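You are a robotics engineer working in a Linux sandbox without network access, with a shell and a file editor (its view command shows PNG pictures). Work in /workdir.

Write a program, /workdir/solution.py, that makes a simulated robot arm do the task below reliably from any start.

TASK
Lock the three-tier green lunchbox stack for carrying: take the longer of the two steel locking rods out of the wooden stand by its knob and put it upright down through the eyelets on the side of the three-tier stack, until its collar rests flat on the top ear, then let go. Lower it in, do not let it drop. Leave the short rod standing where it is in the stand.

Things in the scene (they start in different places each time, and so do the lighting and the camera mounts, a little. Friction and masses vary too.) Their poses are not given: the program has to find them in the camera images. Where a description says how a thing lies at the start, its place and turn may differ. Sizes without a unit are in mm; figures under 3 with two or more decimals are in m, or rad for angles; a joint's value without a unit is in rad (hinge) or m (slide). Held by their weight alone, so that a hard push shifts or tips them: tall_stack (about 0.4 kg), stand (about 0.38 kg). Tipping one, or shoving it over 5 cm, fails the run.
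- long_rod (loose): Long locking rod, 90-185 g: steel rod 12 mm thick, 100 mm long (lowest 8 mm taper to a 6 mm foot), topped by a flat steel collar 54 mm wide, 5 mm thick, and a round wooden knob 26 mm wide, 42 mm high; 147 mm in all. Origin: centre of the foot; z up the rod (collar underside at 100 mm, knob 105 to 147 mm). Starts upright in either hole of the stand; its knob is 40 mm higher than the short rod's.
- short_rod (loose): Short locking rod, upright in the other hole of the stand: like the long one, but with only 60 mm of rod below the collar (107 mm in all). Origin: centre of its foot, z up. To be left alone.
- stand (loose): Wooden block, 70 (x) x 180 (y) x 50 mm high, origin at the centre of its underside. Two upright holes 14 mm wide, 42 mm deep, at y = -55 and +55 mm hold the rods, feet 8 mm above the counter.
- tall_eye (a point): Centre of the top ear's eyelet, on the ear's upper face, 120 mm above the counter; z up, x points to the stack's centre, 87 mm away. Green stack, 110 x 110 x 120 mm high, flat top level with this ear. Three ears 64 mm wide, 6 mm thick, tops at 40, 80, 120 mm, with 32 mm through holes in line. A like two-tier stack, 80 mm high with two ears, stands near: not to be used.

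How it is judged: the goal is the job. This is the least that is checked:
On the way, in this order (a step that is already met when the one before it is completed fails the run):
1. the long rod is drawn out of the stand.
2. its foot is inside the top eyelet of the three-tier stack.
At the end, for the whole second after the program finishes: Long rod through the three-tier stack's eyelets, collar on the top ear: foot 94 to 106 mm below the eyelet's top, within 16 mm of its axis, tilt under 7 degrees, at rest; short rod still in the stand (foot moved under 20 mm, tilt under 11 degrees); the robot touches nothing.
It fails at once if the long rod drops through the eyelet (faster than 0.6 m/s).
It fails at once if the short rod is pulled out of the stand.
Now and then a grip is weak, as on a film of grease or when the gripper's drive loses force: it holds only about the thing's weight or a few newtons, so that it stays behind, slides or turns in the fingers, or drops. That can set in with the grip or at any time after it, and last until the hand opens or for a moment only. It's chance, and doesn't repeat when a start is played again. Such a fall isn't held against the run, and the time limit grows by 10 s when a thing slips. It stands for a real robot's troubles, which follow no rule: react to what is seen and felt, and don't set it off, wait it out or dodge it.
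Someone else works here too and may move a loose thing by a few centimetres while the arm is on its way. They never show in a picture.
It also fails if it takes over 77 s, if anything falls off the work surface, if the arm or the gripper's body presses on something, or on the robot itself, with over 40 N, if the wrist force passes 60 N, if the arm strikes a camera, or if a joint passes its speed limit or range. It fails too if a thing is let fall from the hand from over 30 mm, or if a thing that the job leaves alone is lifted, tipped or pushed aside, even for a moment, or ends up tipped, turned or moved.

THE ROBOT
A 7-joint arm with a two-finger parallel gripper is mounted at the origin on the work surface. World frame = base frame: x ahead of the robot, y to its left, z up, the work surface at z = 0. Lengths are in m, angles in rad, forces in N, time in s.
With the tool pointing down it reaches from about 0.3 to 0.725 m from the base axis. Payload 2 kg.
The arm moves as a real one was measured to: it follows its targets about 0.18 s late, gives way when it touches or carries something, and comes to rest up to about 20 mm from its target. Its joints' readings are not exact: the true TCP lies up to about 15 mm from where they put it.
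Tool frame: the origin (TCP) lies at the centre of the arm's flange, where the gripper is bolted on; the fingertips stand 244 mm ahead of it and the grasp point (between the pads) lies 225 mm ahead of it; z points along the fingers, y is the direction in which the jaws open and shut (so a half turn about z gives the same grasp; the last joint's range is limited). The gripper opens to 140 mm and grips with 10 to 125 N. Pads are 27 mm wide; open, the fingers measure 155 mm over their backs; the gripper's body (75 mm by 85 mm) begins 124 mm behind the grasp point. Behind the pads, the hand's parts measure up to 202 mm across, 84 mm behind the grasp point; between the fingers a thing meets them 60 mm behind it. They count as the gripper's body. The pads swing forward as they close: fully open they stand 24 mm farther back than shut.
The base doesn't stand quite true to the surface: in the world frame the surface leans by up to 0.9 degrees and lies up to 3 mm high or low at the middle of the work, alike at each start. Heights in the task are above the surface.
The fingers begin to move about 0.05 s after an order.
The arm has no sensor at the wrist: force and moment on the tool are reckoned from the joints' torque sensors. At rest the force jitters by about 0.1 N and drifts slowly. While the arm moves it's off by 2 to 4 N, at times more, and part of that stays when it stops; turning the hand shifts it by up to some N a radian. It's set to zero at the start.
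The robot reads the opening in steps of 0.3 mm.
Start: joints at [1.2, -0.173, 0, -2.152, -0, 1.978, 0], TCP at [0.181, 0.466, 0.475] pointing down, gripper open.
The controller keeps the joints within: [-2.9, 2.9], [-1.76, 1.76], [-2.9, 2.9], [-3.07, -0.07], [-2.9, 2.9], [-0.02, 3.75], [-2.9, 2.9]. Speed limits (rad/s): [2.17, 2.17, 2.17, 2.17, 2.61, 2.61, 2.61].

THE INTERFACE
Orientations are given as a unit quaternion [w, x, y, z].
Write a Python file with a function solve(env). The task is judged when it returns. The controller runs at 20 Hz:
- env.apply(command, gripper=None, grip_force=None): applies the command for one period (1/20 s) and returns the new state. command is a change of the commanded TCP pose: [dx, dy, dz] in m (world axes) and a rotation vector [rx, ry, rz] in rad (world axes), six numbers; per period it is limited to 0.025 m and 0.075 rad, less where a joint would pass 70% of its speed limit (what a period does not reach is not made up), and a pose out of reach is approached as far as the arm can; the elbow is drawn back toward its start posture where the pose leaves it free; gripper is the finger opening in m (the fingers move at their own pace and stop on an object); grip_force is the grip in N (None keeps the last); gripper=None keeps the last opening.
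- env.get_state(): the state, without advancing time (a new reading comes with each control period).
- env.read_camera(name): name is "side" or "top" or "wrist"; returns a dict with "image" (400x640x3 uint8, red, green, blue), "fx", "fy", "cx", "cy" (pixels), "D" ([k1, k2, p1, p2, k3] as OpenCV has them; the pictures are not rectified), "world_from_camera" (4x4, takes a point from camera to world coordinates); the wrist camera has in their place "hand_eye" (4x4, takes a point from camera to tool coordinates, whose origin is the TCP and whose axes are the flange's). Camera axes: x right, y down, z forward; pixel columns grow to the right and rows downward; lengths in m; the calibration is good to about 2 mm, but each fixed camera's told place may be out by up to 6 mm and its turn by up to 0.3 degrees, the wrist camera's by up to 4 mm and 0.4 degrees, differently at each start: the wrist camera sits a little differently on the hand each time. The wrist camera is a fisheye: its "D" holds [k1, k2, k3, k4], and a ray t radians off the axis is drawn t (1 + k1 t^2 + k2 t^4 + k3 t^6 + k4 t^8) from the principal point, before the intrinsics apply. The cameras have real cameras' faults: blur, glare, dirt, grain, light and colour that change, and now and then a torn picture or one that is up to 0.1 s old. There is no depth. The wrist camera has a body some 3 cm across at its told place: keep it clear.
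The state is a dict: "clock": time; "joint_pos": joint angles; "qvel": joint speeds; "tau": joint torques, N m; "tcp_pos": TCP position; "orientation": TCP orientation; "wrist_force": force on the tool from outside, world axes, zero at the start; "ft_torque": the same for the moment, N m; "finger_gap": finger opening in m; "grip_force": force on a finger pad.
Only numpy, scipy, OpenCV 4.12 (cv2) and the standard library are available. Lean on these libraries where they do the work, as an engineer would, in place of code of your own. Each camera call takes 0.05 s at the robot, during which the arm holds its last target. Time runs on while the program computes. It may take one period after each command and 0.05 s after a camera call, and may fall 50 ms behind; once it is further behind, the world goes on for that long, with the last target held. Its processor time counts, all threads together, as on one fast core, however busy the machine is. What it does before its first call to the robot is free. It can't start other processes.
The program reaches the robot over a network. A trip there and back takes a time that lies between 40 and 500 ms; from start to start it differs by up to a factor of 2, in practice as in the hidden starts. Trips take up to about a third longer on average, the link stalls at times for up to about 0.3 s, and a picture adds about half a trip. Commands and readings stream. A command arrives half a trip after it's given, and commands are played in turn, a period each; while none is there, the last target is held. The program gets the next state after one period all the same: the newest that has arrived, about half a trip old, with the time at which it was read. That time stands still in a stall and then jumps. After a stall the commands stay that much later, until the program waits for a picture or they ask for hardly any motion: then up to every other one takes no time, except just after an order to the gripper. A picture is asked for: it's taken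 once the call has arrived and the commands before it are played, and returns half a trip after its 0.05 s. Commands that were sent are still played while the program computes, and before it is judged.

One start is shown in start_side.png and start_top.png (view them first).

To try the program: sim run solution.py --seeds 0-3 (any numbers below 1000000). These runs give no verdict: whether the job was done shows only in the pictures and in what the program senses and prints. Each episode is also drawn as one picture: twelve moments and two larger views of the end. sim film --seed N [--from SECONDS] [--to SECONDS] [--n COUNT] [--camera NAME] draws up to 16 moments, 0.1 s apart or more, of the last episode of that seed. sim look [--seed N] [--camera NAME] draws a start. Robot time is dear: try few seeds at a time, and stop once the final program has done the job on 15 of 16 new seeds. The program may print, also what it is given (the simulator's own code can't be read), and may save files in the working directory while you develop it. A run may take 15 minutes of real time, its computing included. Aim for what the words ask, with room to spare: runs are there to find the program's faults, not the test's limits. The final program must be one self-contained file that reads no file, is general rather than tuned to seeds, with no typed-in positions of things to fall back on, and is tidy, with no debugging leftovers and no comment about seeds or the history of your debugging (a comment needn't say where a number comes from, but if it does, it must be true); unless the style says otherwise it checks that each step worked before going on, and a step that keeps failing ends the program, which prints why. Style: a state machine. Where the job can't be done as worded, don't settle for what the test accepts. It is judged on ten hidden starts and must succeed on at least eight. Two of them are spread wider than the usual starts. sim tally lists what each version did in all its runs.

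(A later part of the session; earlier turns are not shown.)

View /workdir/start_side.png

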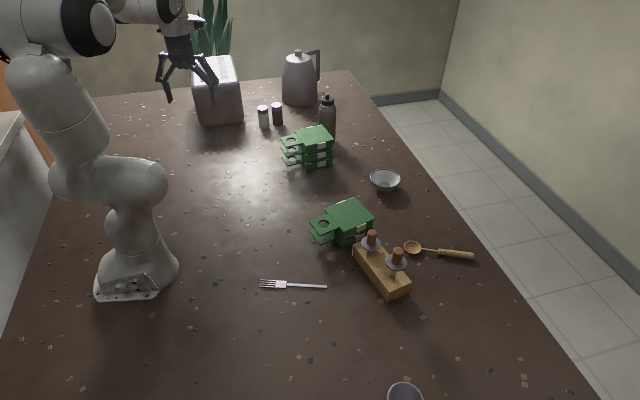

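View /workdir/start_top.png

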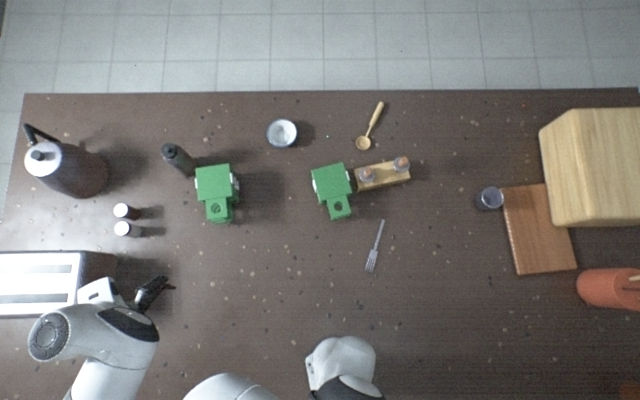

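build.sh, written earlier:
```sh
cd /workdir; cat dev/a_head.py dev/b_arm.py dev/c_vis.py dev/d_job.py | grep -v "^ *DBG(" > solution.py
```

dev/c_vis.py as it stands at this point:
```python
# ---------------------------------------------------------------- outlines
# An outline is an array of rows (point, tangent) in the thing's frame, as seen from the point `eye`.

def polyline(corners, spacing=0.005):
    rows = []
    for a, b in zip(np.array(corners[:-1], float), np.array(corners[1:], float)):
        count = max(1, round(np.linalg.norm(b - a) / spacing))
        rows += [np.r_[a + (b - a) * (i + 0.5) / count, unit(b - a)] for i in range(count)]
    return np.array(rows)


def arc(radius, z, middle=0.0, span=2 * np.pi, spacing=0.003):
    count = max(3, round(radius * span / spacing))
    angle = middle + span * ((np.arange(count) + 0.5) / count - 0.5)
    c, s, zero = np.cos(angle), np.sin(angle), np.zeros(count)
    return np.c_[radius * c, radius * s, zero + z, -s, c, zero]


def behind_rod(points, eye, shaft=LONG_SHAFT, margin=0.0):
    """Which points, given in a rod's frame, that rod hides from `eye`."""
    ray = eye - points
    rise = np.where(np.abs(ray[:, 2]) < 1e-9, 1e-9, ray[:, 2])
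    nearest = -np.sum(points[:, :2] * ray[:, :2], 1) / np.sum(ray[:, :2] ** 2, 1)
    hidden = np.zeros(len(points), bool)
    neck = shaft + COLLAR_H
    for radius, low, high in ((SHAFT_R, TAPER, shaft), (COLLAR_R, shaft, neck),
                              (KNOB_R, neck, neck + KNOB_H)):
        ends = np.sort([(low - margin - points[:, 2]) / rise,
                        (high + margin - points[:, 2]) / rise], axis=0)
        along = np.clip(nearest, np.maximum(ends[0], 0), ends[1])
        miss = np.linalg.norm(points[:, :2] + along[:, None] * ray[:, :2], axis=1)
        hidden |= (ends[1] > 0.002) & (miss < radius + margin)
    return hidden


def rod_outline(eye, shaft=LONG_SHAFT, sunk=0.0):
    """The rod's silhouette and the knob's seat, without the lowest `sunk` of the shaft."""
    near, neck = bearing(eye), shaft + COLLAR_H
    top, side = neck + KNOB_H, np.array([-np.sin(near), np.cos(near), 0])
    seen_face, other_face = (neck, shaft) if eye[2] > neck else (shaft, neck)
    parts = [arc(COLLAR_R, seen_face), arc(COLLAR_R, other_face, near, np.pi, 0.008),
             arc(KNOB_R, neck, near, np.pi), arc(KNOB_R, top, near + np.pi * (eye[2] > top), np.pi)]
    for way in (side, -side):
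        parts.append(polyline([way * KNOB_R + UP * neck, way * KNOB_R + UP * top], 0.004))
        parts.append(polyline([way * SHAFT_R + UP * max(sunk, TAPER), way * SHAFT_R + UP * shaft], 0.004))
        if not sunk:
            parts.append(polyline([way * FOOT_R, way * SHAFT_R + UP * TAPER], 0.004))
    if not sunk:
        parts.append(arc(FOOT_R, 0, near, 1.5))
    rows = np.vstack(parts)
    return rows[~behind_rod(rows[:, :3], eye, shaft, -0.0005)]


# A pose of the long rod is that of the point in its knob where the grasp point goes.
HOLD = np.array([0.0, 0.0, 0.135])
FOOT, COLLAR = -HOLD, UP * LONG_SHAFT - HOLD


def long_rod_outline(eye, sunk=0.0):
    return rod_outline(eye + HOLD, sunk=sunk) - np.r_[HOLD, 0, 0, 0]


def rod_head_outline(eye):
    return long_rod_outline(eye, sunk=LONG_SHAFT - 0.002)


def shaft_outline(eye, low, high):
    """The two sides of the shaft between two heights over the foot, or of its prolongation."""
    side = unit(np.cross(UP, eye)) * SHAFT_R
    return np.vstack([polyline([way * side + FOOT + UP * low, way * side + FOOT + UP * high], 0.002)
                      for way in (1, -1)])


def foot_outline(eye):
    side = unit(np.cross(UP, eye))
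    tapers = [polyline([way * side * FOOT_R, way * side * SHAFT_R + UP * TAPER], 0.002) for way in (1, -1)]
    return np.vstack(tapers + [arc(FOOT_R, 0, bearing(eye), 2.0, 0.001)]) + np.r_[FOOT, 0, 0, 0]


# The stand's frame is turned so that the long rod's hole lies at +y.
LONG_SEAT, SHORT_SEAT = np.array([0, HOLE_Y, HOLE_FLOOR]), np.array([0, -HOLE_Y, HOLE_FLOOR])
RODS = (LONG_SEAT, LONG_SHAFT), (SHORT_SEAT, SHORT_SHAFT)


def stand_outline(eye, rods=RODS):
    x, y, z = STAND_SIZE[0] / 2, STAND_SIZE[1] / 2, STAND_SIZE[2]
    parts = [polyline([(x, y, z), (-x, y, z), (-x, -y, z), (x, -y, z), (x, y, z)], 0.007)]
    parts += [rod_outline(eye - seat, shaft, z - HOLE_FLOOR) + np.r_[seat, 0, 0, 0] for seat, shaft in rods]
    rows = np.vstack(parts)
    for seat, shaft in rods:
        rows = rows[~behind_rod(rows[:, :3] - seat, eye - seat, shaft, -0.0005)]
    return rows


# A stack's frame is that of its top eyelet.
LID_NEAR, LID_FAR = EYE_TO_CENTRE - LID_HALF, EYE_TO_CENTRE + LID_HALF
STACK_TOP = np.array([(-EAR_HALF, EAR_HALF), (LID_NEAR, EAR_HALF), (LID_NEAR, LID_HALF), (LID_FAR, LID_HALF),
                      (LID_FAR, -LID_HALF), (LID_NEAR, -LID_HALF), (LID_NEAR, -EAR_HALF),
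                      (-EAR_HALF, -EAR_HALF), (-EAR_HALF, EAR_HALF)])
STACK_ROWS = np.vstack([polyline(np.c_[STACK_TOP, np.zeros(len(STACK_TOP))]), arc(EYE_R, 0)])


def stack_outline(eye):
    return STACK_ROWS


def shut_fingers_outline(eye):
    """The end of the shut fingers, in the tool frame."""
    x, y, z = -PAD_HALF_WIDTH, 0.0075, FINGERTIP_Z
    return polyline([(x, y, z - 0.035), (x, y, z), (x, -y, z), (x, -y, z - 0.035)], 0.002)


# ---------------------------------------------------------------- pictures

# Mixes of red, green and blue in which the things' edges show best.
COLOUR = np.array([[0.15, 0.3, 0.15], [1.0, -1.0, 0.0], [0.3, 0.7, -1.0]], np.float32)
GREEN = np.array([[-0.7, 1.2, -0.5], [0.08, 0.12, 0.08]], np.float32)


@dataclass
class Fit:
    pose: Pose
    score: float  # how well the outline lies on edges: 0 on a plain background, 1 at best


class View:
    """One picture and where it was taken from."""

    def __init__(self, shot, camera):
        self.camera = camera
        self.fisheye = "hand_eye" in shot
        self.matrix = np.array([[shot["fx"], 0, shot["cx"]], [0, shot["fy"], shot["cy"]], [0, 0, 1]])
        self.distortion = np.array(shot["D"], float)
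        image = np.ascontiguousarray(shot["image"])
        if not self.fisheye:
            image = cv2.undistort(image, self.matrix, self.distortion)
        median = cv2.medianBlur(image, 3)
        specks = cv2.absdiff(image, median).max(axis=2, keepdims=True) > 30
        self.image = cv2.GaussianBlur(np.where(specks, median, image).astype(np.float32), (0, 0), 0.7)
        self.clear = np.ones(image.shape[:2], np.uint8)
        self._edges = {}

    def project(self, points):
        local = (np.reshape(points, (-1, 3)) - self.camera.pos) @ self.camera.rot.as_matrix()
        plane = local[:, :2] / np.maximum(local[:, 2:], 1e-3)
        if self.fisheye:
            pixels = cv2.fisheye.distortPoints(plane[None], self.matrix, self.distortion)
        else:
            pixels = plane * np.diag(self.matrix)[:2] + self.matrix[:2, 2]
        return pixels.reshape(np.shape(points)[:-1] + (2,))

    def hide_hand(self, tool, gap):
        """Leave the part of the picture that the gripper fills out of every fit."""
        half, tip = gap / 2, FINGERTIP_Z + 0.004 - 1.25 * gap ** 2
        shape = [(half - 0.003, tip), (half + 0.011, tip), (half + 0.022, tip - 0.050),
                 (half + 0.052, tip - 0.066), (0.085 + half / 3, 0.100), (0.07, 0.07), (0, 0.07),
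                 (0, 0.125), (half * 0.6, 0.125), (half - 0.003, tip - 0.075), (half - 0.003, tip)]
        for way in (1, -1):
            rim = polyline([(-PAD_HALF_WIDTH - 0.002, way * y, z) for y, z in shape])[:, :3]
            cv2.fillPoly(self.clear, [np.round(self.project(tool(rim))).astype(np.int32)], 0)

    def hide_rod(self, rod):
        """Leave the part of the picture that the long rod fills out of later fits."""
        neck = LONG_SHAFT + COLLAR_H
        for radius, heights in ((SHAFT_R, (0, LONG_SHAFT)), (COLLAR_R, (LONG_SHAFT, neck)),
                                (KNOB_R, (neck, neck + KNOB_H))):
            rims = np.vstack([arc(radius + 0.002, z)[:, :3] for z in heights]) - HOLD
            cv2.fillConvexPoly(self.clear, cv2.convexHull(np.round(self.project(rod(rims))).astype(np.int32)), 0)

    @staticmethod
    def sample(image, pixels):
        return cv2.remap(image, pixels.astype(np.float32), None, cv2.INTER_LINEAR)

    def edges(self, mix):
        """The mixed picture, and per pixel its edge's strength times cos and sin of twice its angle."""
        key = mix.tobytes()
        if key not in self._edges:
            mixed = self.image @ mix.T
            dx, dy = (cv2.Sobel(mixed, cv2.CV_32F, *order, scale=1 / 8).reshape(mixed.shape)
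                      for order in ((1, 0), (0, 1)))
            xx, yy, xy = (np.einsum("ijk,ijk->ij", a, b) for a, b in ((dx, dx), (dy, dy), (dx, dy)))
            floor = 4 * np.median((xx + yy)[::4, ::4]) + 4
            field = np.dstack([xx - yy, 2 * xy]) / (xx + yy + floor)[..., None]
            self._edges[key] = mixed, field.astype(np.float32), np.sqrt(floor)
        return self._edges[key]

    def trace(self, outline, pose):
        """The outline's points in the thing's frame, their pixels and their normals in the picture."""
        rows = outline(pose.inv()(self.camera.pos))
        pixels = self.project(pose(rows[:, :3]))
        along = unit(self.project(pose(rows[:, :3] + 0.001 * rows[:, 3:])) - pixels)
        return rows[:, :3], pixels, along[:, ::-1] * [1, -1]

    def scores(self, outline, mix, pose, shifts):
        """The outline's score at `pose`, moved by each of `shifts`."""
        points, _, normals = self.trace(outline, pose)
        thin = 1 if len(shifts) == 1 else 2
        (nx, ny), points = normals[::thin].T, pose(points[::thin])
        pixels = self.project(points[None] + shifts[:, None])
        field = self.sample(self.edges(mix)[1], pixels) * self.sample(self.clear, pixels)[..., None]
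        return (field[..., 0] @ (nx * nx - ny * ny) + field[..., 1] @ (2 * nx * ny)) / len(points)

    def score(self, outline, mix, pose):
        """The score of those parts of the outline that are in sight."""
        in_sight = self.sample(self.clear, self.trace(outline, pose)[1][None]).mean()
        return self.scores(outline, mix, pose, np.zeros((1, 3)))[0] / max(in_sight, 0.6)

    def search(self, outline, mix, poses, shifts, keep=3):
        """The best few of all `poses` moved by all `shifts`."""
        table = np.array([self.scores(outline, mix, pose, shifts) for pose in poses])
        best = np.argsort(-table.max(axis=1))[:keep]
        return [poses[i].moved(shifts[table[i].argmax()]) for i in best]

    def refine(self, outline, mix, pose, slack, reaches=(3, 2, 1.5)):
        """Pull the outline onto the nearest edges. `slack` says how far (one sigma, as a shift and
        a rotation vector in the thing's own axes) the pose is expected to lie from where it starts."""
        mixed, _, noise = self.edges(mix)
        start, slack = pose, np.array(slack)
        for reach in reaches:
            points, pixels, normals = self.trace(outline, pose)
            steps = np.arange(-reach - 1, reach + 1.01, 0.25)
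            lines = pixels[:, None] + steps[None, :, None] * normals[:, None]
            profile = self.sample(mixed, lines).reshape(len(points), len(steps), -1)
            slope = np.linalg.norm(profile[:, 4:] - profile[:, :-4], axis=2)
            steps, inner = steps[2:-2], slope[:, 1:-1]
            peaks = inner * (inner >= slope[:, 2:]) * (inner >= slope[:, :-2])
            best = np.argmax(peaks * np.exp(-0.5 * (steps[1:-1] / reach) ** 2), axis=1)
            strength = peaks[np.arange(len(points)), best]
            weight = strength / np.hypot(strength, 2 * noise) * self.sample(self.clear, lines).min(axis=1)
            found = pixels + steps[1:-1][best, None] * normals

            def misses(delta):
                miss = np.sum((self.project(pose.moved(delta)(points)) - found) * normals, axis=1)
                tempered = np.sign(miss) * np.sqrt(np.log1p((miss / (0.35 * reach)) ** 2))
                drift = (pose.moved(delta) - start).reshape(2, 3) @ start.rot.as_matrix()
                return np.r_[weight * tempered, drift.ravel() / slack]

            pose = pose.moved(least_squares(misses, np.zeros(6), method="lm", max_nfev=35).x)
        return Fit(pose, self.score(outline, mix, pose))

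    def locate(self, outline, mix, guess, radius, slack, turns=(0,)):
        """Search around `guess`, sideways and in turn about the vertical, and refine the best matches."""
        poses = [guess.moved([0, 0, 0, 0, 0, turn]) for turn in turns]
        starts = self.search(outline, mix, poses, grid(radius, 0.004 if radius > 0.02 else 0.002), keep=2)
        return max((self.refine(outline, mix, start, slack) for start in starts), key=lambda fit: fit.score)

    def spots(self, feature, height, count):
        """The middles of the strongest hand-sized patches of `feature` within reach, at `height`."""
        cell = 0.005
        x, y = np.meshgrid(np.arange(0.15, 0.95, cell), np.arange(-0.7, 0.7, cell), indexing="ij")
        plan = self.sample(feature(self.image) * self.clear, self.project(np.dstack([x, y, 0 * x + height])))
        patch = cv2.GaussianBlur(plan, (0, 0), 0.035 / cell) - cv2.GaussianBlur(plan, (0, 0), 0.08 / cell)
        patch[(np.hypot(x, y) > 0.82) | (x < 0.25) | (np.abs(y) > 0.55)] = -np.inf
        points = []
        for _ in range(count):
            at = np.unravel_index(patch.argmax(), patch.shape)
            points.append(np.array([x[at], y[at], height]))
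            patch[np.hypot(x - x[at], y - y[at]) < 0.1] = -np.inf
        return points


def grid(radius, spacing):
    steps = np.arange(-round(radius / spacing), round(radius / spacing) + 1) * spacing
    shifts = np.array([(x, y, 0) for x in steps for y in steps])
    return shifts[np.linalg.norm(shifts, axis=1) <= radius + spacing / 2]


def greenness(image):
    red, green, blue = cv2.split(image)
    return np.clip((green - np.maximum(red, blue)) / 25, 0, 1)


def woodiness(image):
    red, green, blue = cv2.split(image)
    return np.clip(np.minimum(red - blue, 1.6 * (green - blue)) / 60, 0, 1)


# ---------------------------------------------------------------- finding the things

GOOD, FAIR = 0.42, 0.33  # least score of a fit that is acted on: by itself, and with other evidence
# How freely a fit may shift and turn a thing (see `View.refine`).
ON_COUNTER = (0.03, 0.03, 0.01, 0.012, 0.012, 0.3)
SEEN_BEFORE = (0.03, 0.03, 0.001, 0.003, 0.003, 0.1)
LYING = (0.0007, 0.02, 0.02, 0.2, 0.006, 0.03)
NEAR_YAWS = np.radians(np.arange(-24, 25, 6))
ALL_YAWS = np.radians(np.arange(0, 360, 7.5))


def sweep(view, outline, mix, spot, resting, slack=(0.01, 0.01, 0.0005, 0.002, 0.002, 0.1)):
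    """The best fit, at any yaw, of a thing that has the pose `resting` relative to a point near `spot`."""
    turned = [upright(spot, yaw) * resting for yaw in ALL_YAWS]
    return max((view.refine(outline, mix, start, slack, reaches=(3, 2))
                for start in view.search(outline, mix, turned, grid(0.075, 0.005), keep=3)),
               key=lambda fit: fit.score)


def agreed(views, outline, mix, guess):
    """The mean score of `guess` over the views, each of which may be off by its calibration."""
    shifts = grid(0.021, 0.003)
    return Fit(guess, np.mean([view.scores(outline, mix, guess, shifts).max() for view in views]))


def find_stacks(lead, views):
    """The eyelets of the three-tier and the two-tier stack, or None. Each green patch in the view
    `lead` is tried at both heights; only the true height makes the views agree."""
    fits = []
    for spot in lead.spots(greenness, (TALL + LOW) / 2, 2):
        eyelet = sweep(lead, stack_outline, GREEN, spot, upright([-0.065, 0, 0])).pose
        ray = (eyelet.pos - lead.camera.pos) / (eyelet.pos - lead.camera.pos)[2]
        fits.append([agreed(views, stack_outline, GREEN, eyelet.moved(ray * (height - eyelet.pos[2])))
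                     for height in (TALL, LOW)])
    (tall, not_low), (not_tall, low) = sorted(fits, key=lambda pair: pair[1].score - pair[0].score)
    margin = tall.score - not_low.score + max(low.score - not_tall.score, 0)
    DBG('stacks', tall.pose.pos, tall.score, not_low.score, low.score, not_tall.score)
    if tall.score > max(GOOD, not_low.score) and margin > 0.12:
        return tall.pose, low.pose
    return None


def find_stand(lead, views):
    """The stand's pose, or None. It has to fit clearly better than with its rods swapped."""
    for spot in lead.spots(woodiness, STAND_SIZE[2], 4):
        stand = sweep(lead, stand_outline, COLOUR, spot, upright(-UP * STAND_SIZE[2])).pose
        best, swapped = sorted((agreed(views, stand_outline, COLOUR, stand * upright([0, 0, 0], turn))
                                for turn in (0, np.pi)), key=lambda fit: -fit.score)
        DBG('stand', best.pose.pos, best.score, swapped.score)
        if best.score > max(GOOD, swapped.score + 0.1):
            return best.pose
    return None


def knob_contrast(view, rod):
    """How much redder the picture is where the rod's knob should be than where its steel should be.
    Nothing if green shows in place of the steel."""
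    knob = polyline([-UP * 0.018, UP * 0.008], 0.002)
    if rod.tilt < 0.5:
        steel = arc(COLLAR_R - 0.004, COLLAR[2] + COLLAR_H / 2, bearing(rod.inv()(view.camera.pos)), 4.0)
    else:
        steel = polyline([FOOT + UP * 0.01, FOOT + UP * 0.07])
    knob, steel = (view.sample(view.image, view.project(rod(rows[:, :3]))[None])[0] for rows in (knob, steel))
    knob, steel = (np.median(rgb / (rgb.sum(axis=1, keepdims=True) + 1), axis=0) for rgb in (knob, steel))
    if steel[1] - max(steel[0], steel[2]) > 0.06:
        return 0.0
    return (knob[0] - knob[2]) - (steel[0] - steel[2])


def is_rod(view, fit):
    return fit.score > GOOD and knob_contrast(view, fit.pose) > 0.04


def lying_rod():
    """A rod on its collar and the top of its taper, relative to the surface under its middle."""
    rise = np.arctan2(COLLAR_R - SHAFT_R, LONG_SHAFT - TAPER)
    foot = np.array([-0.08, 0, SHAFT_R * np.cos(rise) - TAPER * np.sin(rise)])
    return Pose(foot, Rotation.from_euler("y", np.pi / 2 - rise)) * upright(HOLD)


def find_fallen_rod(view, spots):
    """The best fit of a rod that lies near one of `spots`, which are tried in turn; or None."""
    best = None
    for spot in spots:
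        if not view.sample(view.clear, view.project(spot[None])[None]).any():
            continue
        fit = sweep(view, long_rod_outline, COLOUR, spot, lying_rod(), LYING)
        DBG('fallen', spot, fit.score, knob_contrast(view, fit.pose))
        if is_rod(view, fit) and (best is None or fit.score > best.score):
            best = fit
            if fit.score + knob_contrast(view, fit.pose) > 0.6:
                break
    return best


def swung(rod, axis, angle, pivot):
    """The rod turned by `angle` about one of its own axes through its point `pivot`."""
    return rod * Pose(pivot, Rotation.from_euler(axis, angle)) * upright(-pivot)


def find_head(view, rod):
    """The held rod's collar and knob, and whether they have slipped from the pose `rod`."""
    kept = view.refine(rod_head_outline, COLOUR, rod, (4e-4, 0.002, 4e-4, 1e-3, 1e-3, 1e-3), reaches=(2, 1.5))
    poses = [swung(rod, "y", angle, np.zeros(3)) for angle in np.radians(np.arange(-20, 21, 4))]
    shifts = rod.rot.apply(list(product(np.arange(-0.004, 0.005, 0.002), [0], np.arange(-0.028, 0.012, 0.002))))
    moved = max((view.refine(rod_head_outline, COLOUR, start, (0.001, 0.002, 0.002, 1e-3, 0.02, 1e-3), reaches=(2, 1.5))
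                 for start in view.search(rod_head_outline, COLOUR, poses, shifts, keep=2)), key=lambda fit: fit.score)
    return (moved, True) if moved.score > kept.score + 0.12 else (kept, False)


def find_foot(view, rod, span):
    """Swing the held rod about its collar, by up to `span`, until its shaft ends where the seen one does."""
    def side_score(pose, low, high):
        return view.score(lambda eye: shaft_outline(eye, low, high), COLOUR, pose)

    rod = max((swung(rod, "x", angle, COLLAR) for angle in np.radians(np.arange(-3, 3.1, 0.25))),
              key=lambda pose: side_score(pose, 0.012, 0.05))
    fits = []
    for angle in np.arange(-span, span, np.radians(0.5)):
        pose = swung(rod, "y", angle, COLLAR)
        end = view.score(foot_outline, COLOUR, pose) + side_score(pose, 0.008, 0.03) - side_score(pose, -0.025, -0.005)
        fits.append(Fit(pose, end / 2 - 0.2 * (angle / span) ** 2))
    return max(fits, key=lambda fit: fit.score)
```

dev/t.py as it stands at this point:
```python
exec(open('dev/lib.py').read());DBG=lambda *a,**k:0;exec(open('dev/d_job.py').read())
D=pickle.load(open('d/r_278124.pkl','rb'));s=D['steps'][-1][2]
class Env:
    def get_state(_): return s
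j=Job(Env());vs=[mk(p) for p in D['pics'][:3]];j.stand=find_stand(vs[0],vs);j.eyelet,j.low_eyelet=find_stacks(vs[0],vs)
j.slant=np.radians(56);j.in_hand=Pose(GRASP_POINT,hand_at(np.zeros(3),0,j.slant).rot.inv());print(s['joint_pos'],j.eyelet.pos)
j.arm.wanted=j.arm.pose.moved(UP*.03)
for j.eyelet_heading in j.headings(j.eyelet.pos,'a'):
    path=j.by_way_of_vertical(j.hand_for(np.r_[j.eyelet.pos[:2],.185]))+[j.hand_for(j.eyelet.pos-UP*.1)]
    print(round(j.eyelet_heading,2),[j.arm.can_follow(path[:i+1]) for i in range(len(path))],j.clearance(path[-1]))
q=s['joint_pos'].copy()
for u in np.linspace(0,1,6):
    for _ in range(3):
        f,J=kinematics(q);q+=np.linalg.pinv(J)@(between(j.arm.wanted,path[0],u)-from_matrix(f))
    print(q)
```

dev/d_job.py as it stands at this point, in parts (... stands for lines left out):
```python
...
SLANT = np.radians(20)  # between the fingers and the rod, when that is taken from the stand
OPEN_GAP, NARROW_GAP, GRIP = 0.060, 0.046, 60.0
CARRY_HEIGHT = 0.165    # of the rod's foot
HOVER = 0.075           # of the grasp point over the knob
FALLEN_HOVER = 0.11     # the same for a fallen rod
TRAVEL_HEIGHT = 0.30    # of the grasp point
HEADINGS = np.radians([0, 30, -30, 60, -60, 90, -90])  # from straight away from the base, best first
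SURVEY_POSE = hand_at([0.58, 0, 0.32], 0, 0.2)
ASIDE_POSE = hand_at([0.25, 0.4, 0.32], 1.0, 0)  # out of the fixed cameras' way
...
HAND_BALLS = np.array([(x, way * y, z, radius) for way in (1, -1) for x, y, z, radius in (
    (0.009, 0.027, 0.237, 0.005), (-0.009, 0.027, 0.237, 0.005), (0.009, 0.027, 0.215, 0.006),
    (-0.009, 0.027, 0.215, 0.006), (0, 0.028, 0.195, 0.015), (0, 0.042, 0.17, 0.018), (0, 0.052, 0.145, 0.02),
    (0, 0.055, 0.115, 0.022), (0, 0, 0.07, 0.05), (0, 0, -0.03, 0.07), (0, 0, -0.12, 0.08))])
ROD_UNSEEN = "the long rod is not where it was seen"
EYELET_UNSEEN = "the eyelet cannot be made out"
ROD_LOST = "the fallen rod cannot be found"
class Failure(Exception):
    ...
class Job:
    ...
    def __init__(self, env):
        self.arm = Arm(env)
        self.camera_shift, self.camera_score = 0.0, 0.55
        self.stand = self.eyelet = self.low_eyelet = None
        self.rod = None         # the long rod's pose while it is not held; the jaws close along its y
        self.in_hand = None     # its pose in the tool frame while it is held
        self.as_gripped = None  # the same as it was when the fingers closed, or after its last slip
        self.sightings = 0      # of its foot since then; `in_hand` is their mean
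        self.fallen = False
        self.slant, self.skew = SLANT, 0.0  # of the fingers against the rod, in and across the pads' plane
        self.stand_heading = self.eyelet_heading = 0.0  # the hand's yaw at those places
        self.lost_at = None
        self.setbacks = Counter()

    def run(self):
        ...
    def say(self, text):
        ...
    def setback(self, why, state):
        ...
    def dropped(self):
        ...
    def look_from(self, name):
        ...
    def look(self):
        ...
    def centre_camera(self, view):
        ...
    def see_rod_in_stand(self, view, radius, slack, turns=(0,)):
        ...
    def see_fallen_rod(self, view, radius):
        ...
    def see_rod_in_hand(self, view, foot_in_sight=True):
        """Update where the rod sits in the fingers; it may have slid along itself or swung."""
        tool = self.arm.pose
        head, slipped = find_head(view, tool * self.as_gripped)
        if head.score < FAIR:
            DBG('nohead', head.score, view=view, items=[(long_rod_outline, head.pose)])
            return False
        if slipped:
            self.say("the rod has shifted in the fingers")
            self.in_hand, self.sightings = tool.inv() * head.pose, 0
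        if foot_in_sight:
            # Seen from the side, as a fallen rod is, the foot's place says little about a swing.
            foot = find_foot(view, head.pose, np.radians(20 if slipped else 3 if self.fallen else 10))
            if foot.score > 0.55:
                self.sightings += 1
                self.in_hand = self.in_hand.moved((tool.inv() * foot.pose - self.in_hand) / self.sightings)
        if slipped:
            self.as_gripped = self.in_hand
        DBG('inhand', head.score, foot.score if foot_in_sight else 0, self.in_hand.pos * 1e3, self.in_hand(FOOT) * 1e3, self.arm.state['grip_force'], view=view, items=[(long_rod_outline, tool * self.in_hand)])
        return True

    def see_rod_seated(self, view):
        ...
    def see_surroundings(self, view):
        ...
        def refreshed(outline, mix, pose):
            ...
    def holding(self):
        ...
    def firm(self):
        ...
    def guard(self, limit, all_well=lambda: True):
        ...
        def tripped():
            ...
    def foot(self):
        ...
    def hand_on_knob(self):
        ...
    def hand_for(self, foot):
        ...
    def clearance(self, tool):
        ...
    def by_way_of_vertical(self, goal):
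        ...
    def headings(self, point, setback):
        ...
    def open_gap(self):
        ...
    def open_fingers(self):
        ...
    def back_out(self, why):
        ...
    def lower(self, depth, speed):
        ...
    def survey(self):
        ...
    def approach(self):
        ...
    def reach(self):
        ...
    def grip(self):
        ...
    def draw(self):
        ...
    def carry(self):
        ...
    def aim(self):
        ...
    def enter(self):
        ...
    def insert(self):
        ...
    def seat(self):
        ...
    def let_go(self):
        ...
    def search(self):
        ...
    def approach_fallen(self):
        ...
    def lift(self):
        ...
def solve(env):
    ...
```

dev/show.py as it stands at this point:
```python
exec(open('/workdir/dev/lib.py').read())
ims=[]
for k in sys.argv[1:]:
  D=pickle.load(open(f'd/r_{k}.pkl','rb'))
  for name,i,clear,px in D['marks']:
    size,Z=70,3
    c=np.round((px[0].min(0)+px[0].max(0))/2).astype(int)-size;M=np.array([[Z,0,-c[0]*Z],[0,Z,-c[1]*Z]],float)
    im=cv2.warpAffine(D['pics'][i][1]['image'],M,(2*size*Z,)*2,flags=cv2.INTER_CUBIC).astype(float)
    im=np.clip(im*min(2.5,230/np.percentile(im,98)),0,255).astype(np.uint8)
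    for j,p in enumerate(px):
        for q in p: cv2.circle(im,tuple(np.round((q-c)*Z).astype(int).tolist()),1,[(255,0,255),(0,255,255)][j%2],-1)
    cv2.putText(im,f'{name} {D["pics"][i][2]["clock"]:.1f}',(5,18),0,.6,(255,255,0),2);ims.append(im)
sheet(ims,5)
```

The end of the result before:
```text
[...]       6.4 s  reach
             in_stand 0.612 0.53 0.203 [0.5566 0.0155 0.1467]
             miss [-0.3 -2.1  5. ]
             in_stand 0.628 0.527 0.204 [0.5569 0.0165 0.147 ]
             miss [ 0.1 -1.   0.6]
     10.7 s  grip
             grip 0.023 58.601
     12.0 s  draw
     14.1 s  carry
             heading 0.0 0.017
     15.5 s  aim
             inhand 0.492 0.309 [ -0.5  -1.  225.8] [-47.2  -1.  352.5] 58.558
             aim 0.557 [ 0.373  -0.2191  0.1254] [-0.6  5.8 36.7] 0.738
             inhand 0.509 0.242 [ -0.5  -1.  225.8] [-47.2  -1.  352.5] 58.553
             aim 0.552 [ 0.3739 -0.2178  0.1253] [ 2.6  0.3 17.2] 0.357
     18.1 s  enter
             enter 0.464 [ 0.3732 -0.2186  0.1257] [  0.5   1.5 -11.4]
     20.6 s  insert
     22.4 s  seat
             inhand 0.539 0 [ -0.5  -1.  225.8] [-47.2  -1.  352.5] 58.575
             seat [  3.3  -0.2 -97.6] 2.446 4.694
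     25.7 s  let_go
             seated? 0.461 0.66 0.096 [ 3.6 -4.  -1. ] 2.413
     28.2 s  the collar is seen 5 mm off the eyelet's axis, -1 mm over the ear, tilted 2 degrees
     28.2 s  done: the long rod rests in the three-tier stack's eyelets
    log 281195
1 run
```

```bash
cd /workdir; python3 - <<'E'
def sub(s,a,b):
    assert a in s,a
    return s.replace(a,b)
s=open('dev/c_vis.py').read()
a=s.index("def find_foot")
s=s[:a]+'''def find_shaft(view, rod, span):
    """The held rod, swung about its collar until its shaft lies on the seen one; None if that is not seen.
    In the pads' plane it is swung by up to `span`, and only if the shaft's end shows."""
    def sides(pose, low, high):
        return view.score(partial(shaft_outline, low=low, high=high), COLOUR, pose)

    rolled = [swung(rod, "x", angle, COLLAR) for angle in np.radians(np.arange(-4, 4.1, 0.25))]
    shaft = max((Fit(pose, sides(pose, 0.012, 0.05)) for pose in rolled), key=lambda fit: fit.score)
    DBG('shaft', shaft.score)
    if shaft.score < FAIR:
        return None
    ends = []
    for angle in np.arange(-span, span, np.radians(0.5)):
        pose = swung(shaft.pose, "y", angle, COLLAR)
        end = view.score(foot_outline, COLOUR, pose) + sides(pose, 0.008, 0.03) - sides(pose, -0.025, -0.005)
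        ends.append(Fit(pose, end / 2 - 0.2 * (angle / span) ** 2))
    foot = max(ends, key=lambda fit: fit.score)
    return foot.pose if foot.score > 0.55 else shaft.pose


'''
open('dev/c_vis.py','w').write(s)
s=open('dev/d_job.py').read()
s=sub(s,"foot = find_foot(view, head.pose,","rod = find_shaft(view, head.pose,")
s=sub(s,"if foot.score > 0.55:","if rod is not None:")
s=sub(s,"tool.inv() * foot.pose - self","tool.inv() * rod - self")
s=sub(s,"foot.score if foot_in_sight else 0, ","")
s=sub(s,"# of its foot since","# of its shaft since")
open('dev/d_job.py','w').write(s)
E
cat > dev/t.py <<'E'
exec(open('dev/lib.py').read());DBG=lambda *a,**k:print(round(a[1],2),end=' ')
ims=[]
for k in (264615,281195,257472,270881):
    D=pickle.load(open(f'd/r_{k}.pkl','rb'));print()
    for name,i,_,_ in [m for m in D['marks'] if m[0]=='inhand'][:2]:
        v=mk(D['pics'][i]);T=tool_of(D['pics'][i][2]);ih=Pose(GRASP_POINT+[-.001,0,.001],hand_at([0,0,0],0,np.radians(20)).rot.inv())
        h=v.locate(rod_head_outline,COLOUR,T*ih,.004,(4e-4,.002,4e-4,1e-3,1e-3,1e-3));r=find_shaft(v,h.pose,.17)
        print(np.round(T.inv()(r(FOOT))*1e3,1) if r else None,end=' | ');ims.append(crop(v,[(long_rod_outline,r or h.pose)],50,4))
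sheet(ims,4)
E
python3 dev/t.py
```

View /workdir/d/m.png

```text

0.95 [-46.    1.6 353.5] | 0.67 [-45.9   2.6 353.4] | 
0.5 [-46.9  -0.9 353.2] | 0.41 [-46.9  -0.7 353.2] | 
0.77 [-45.7   1.7 353.4] | 0.59 [-46.1   0.7 353.5] | 
0.9 [-48.1   4.1 352.4] | 0.64 [-48.6   4.1 352.2] |
```

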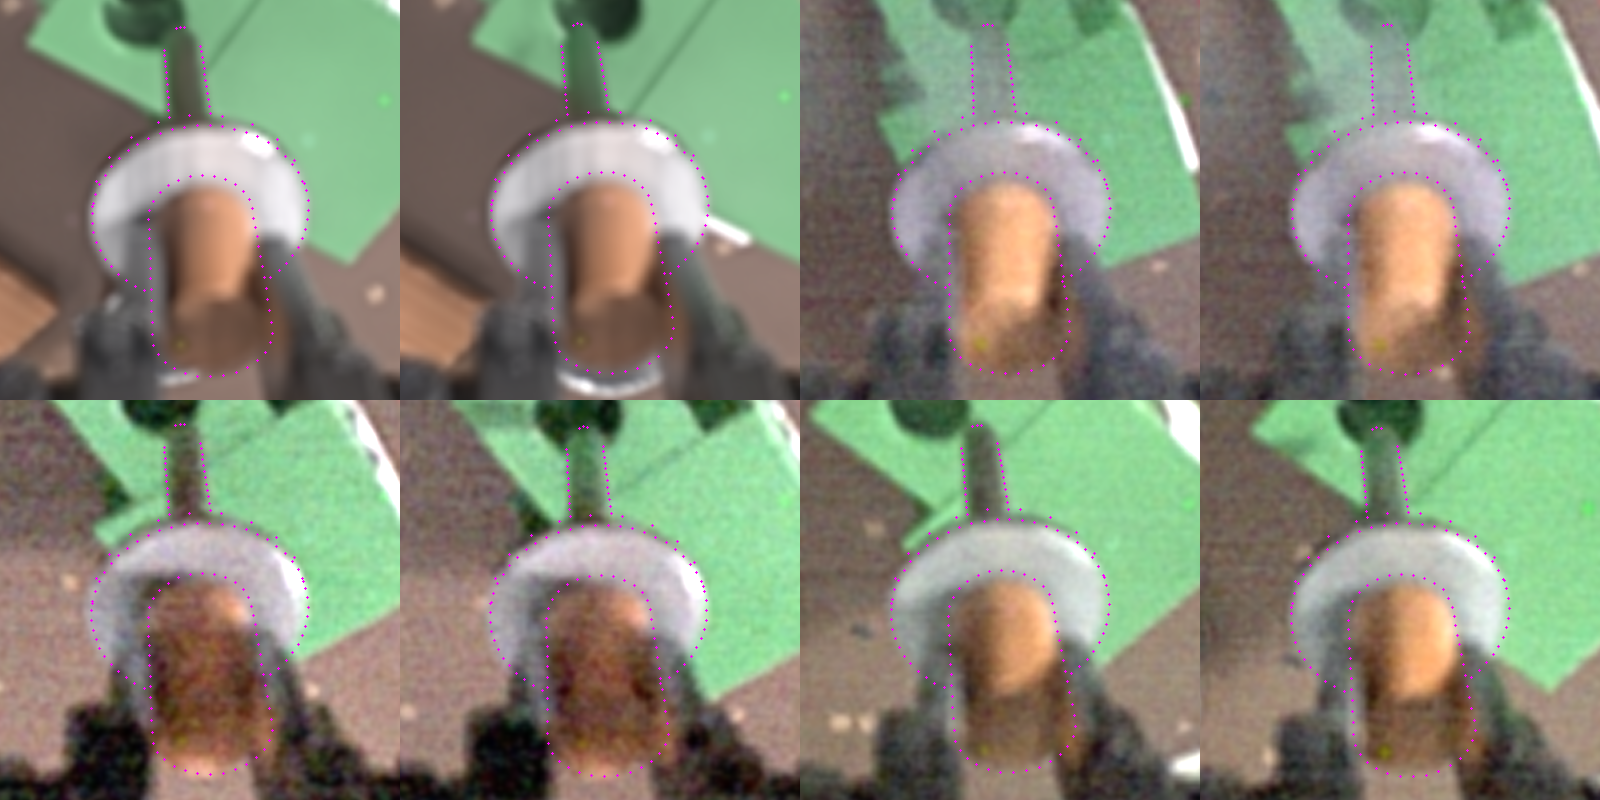

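```bash
cd /workdir; bash dev/build.sh; awk 'length>120' solution.py; grep -n "DBG\|seed" solution.py; md5sum solution.py; sim run solution.py --seeds 200-207 | tee d/final2.log | grep -v "s  \(survey\|approach\|reach\|grip\|draw\|carry\|aim\|enter\|insert\|seat\|let_go\)$\|printed"
```

```text
d983e0319ae2733e73aba0f0fd2b2ebd  solution.py
seed 200: ran (32.14 s, 2.17 s of it while the program computed)
  peaks (forces smoothed over 0.04 s; joint_speed as a share of its limit): {'wrist_N': 2.44, 'joint_speed': 0.27}
     30.6 s  the collar is seen 5 mm off the eyelet's axis, -3 mm over the ear, tilted 1 degrees
     30.6 s  done: the long rod rests in the three-tier stack's eyelets
seed 201: ran (31.18 s, 2.21 s of it while the program computed)
  peaks (forces smoothed over 0.04 s; joint_speed as a share of its limit): {'wrist_N': 2.08, 'joint_speed': 0.26}
     29.6 s  the collar is seen 4 mm off the eyelet's axis, -2 mm over the ear, tilted 2 degrees
     29.6 s  done: the long rod rests in the three-tier stack's eyelets
seed 202: ran (30.13 s, 2.23 s of it while the program computed)
  peaks (forces smoothed over 0.04 s; joint_speed as a share of its limit): {'wrist_N': 2.07, 'joint_speed': 0.27}
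     28.6 s  the collar is seen 7 mm off the eyelet's axis, -2 mm over the ear, tilted 3 degrees
     28.6 s  done: the long rod rests in the three-tier stack's eyelets
seed 203: ran (36.78 s, 2.82 s of it while the program computed)
  peaks (forces smoothed over 0.04 s; joint_speed as a share of its limit): {'wrist_N': 2.85, 'joint_speed': 0.36}
     35.1 s  the collar is seen 8 mm off the eyelet's axis, -0 mm over the ear, tilted 1 degrees
     35.1 s  done: the long rod rests in the three-tier stack's eyelets
seed 204: ran (36.4 s, 2.48 s of it while the program computed)
  peaks (forces smoothed over 0.04 s; joint_speed as a share of its limit): {'wrist_N': 2.04, 'joint_speed': 0.33}
     34.7 s  the collar is seen 6 mm off the eyelet's axis, -3 mm over the ear, tilted 2 degrees
     34.7 s  done: the long rod rests in the three-tier stack's eyelets
seed 205: ran (29.46 s, 2.13 s of it while the program computed)
  peaks (forces smoothed over 0.04 s; joint_speed as a share of its limit): {'wrist_N': 2.57, 'joint_speed': 0.51}
     27.8 s  the collar is seen 6 mm off the eyelet's axis, -2 mm over the ear, tilted 2 degrees
     27.8 s  done: the long rod rests in the three-tier stack's eyelets
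seed 206: ran (36.5 s, 2.47 s of it while the program computed)
  peaks (forces smoothed over 0.04 s; joint_speed as a share of its limit): {'wrist_N': 2.0, 'joint_speed': 0.3}
     34.9 s  the collar is seen 3 mm off the eyelet's axis, -1 mm over the ear, tilted 1 degrees
     34.9 s  done: the long rod rests in the three-tier stack's eyelets
seed 207: ran (39.73 s, 2.92 s of it while the program computed)
  peaks (forces smoothed over 0.04 s; joint_speed as a share of its limit): {'wrist_N': 1.8, 'joint_speed': 0.24}; upsets: ['tall_stack was moved 16 mm at 23.0 s']
     38.1 s  the collar is seen 5 mm off the eyelet's axis, -1 mm over the ear, tilted 2 degrees
     38.1 s  done: the long rod rests in the three-tier stack's eyelets
seed 200 drawn, picture: /workdir/pics/film_65_200.png
seed 201 drawn, picture: /workdir/pics/film_65_201.png
seed 202 drawn, picture: /workdir/pics/film_65_202.png
seed 203 drawn, picture: /workdir/pics/film_65_203.png
seed 204 drawn, picture: /workdir/pics/film_65_204.png
seed 205 drawn, picture: /workdir/pics/film_65_205.png
seed 206 drawn, picture: /workdir/pics/film_65_206.png
seed 207 drawn, picture: /workdir/pics/film_65_207.png
8 run
```

```bash
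cd /workdir; sim run solution.py --seeds 208-215 | tee d/final3.log | grep -v "s  \(survey\|approach\|reach\|grip\|draw\|carry\|aim\|enter\|insert\|seat\|let_go\)$\|printed"; sim tally solution.py
python3 -c "
import cv2,glob,numpy as np
ims=[]
for s in range(200,216):
    f=sorted(glob.glob(f'pics/film_*_{s}.png'))[-1];i=cv2.imread(f)
    ims.append(cv2.resize(i[675+60:675+330,100:500],(480,324)))
cv2.imwrite('d/m.png',np.vstack([np.hstack(ims[i:i+4]) for i in range(0,16,4)]))"
```

View /workdir/d/m.png

```text
seed 208: ran (30.09 s, 2.27 s of it while the program computed)
  peaks (forces smoothed over 0.04 s; joint_speed as a share of its limit): {'wrist_N': 2.45, 'joint_speed': 0.37}
     28.5 s  the collar is seen 4 mm off the eyelet's axis, -1 mm over the ear, tilted 1 degrees
     28.5 s  done: the long rod rests in the three-tier stack's eyelets
seed 209: ran (31.37 s, 2.13 s of it while the program computed)
  peaks (forces smoothed over 0.04 s; joint_speed as a share of its limit): {'wrist_N': 2.33, 'joint_speed': 0.24}
     29.8 s  the collar is seen 4 mm off the eyelet's axis, -0 mm over the ear, tilted 2 degrees
     29.8 s  done: the long rod rests in the three-tier stack's eyelets
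seed 210: ran (36.45 s, 2.16 s of it while the program computed)
  peaks (forces smoothed over 0.04 s; joint_speed as a share of its limit): {'wrist_N': 1.63, 'joint_speed': 0.24}
     34.8 s  the collar is seen 6 mm off the eyelet's axis, -1 mm over the ear, tilted 1 degrees
     34.8 s  done: the long rod rests in the three-tier stack's eyelets
seed 211: ran (33.34 s, 2.12 s of it while the program computed)
  peaks (forces smoothed over 0.04 s; joint_speed as a share of its limit): {'wrist_N': 1.99, 'joint_speed': 0.38}
     31.7 s  the collar is seen 4 mm off the eyelet's axis, -3 mm over the ear, tilted 1 degrees
     31.7 s  done: the long rod rests in the three-tier stack's eyelets
seed 212: ran (32.56 s, 2.59 s of it while the program computed)
  peaks (forces smoothed over 0.04 s; joint_speed as a share of its limit): {'wrist_N': 2.11, 'joint_speed': 0.35}
     31.0 s  the collar is seen 7 mm off the eyelet's axis, -1 mm over the ear, tilted 2 degrees
     31.0 s  done: the long rod rests in the three-tier stack's eyelets
seed 213: ran (31.66 s, 2.23 s of it while the program computed)
  peaks (forces smoothed over 0.04 s; joint_speed as a share of its limit): {'wrist_N': 1.79, 'joint_speed': 0.37}
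     30.0 s  the collar is seen 6 mm off the eyelet's axis, -1 mm over the ear, tilted 2 degrees
     30.0 s  done: the long rod rests in the three-tier stack's eyelets
seed 214: ran (32.01 s, 2.66 s of it while the program computed)
  peaks (forces smoothed over 0.04 s; joint_speed as a share of its limit): {'wrist_N': 2.09, 'joint_speed': 0.4}
     30.4 s  the collar is seen 8 mm off the eyelet's axis, -1 mm over the ear, tilted 2 degrees
     30.4 s  done: the long rod rests in the three-tier stack's eyelets
seed 215: ran (36.17 s, 3.19 s of it while the program computed)
  peaks (forces smoothed over 0.04 s; joint_speed as a share of its limit): {'wrist_N': 5.18, 'joint_speed': 0.49}; upsets: ['tall_stack was moved 25 mm at 19.8 s']
     22.5 s  the rod's foot is not in the eyelet
     34.6 s  the collar is seen 8 mm off the eyelet's axis, -3 mm over the ear, tilted 2 degrees
     34.6 s  done: the long rod rests in the three-tier stack's eyelets
seed 208 drawn, picture: /workdir/pics/film_73_208.png
seed 209 drawn, picture: /workdir/pics/film_73_209.png
seed 210 drawn, picture: /workdir/pics/film_73_210.png
seed 211 drawn, picture: /workdir/pics/film_73_211.png
seed 212 drawn, picture: /workdir/pics/film_73_212.png
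seed 213 drawn, picture: /workdir/pics/film_73_213.png
seed 214 drawn, picture: /workdir/pics/film_73_214.png
seed 215 drawn, picture: /workdir/pics/film_73_215.png
8 run
versions 1-4: 10 runs
version 5, dev/run.py: 4 runs, on seeds 8-11; peak wrist force 3 N, highest fall 2 mm, largest shift of a thing to be left alone 1 mm
version 6, dev/run.py: 8 runs, on seeds 0-7; peak wrist force 3 N, highest fall 0 mm, largest shift of a thing to be left alone 6 mm
version 7, dev/run.py: 3 runs, on seeds 20-22; peak wrist force 3 N, highest fall 136 mm, largest shift of a thing to be left alone 1 mm
version 8, dev/run.py: 6 runs, on seeds 22-27; peak wrist force 35 N, highest fall 156 mm, largest shift of a thing to be left alone 6 mm
version 9, dev/run.py: 3 runs, on seeds 23-25; peak wrist force 4 N, highest fall 109 mm, largest shift of a thing to be left alone 6 mm
version 10, dev/run.py: 6 runs, on seeds 30-35; peak wrist force 3 N, highest fall 0 mm, largest shift of a thing to be left alone 1 mm
version 11, dev/run.py: 4 runs, on seeds 40-43; peak wrist force 3 N, highest fall 134 mm, largest shift of a thing to be left alone 0 mm
version 12, dev/run.py: 1 runs, on seeds 43; peak wrist force 3 N, highest fall 134 mm, largest shift of a thing to be left alone 0 mm
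version 13, solution.py: 8 runs, on seeds 100-107; peak wrist force 7 N, highest fall 0 mm, largest shift of a thing to be left alone 2 mm
version 14, dev/run.py: 1 runs, on seeds 106; peak wrist force 2 N, highest fall 0 mm, largest shift of a thing to be left alone 0 mm
version 15, dev/run.py: 3 runs, on seeds 6,103,106; peak wrist force 2 N, highest fall 0 mm, largest shift of a thing to be left alone 0 mm
version 16, solution.py as it stands: 16 runs, on seeds 200-215; peak wrist force 5 N, highest fall 0 mm, largest shift of a thing to be left alone 1 mm
```

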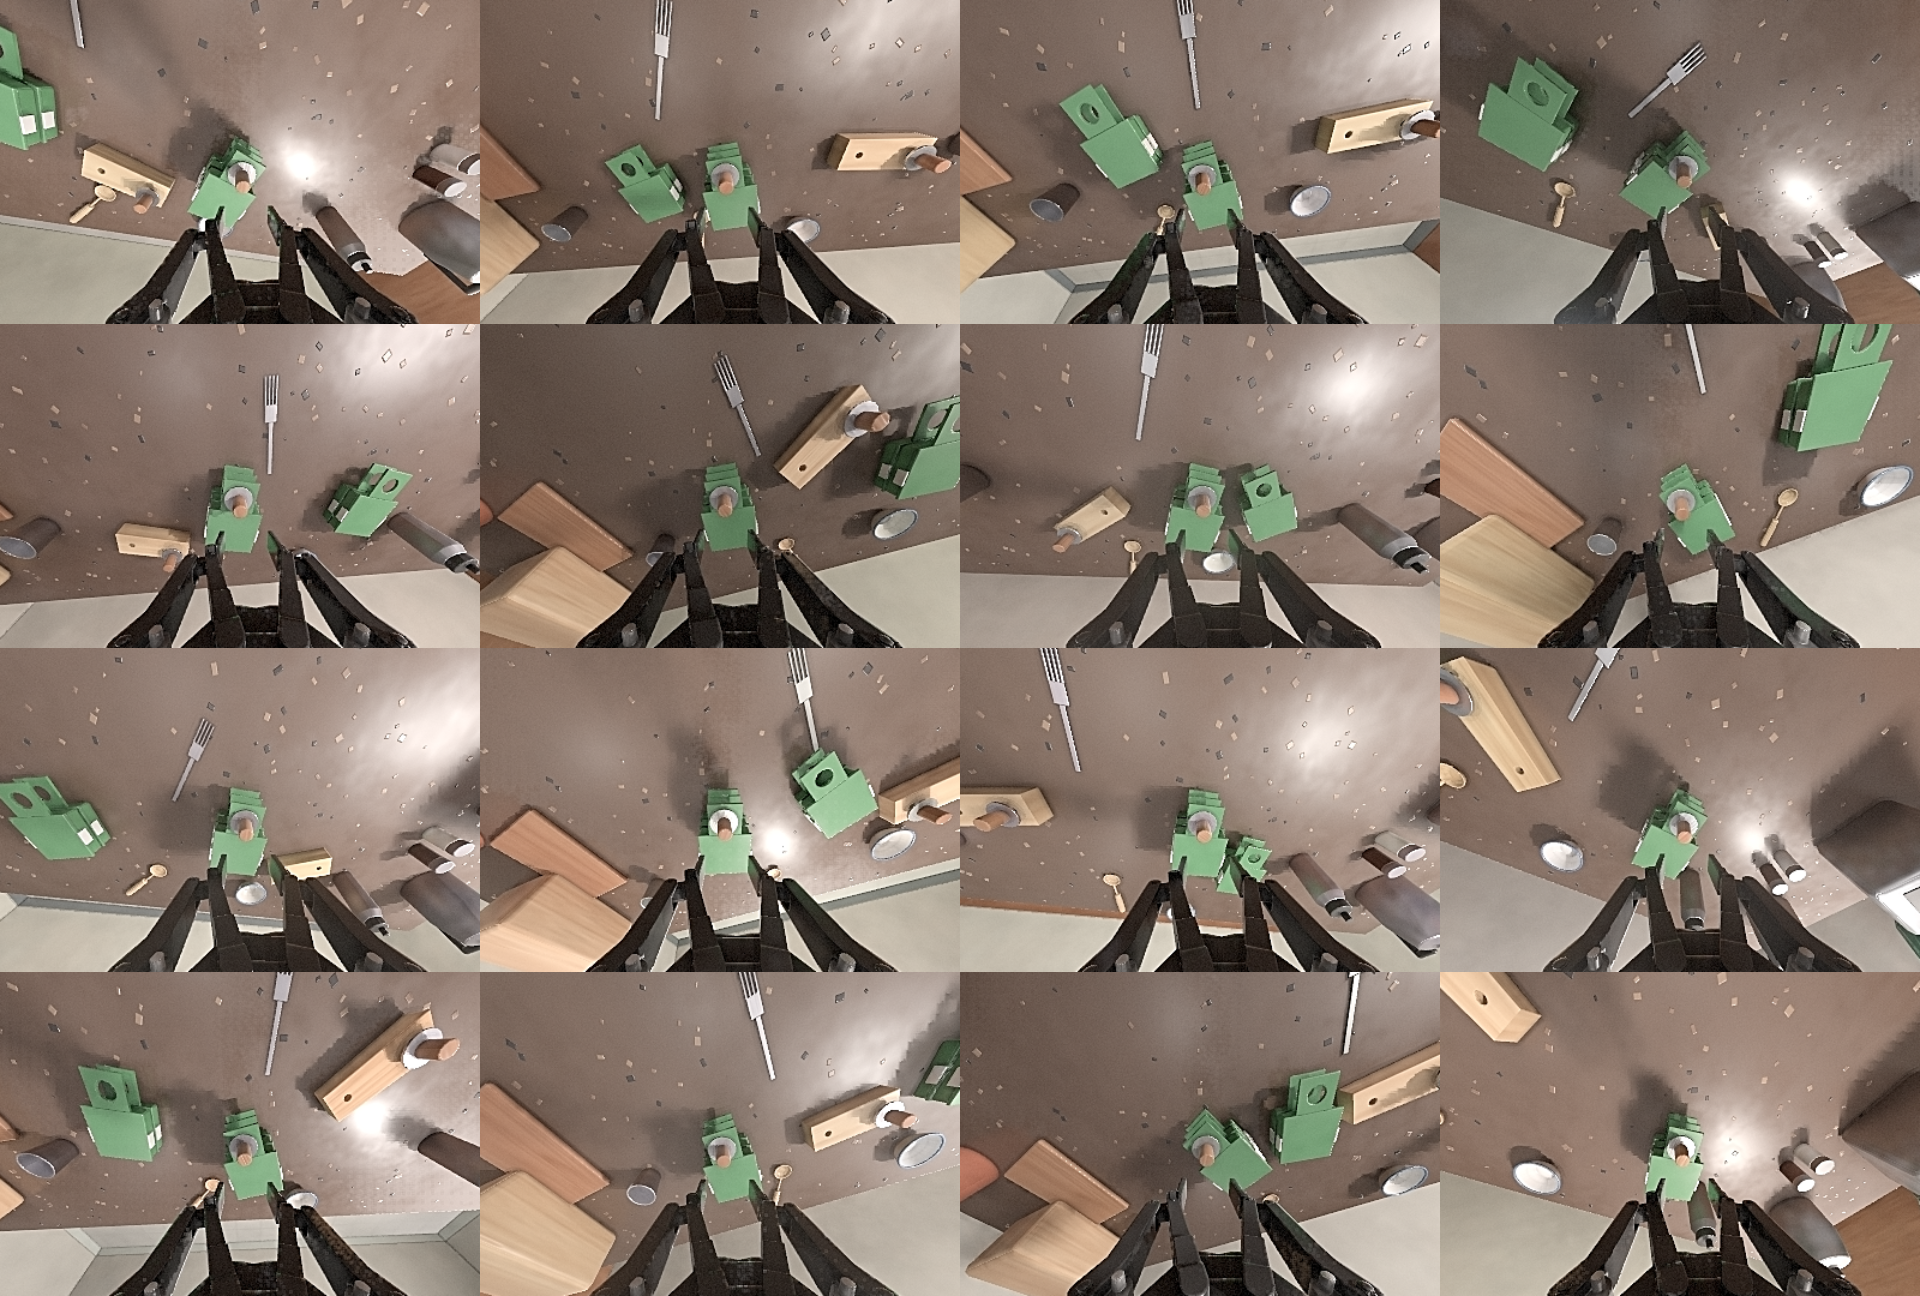

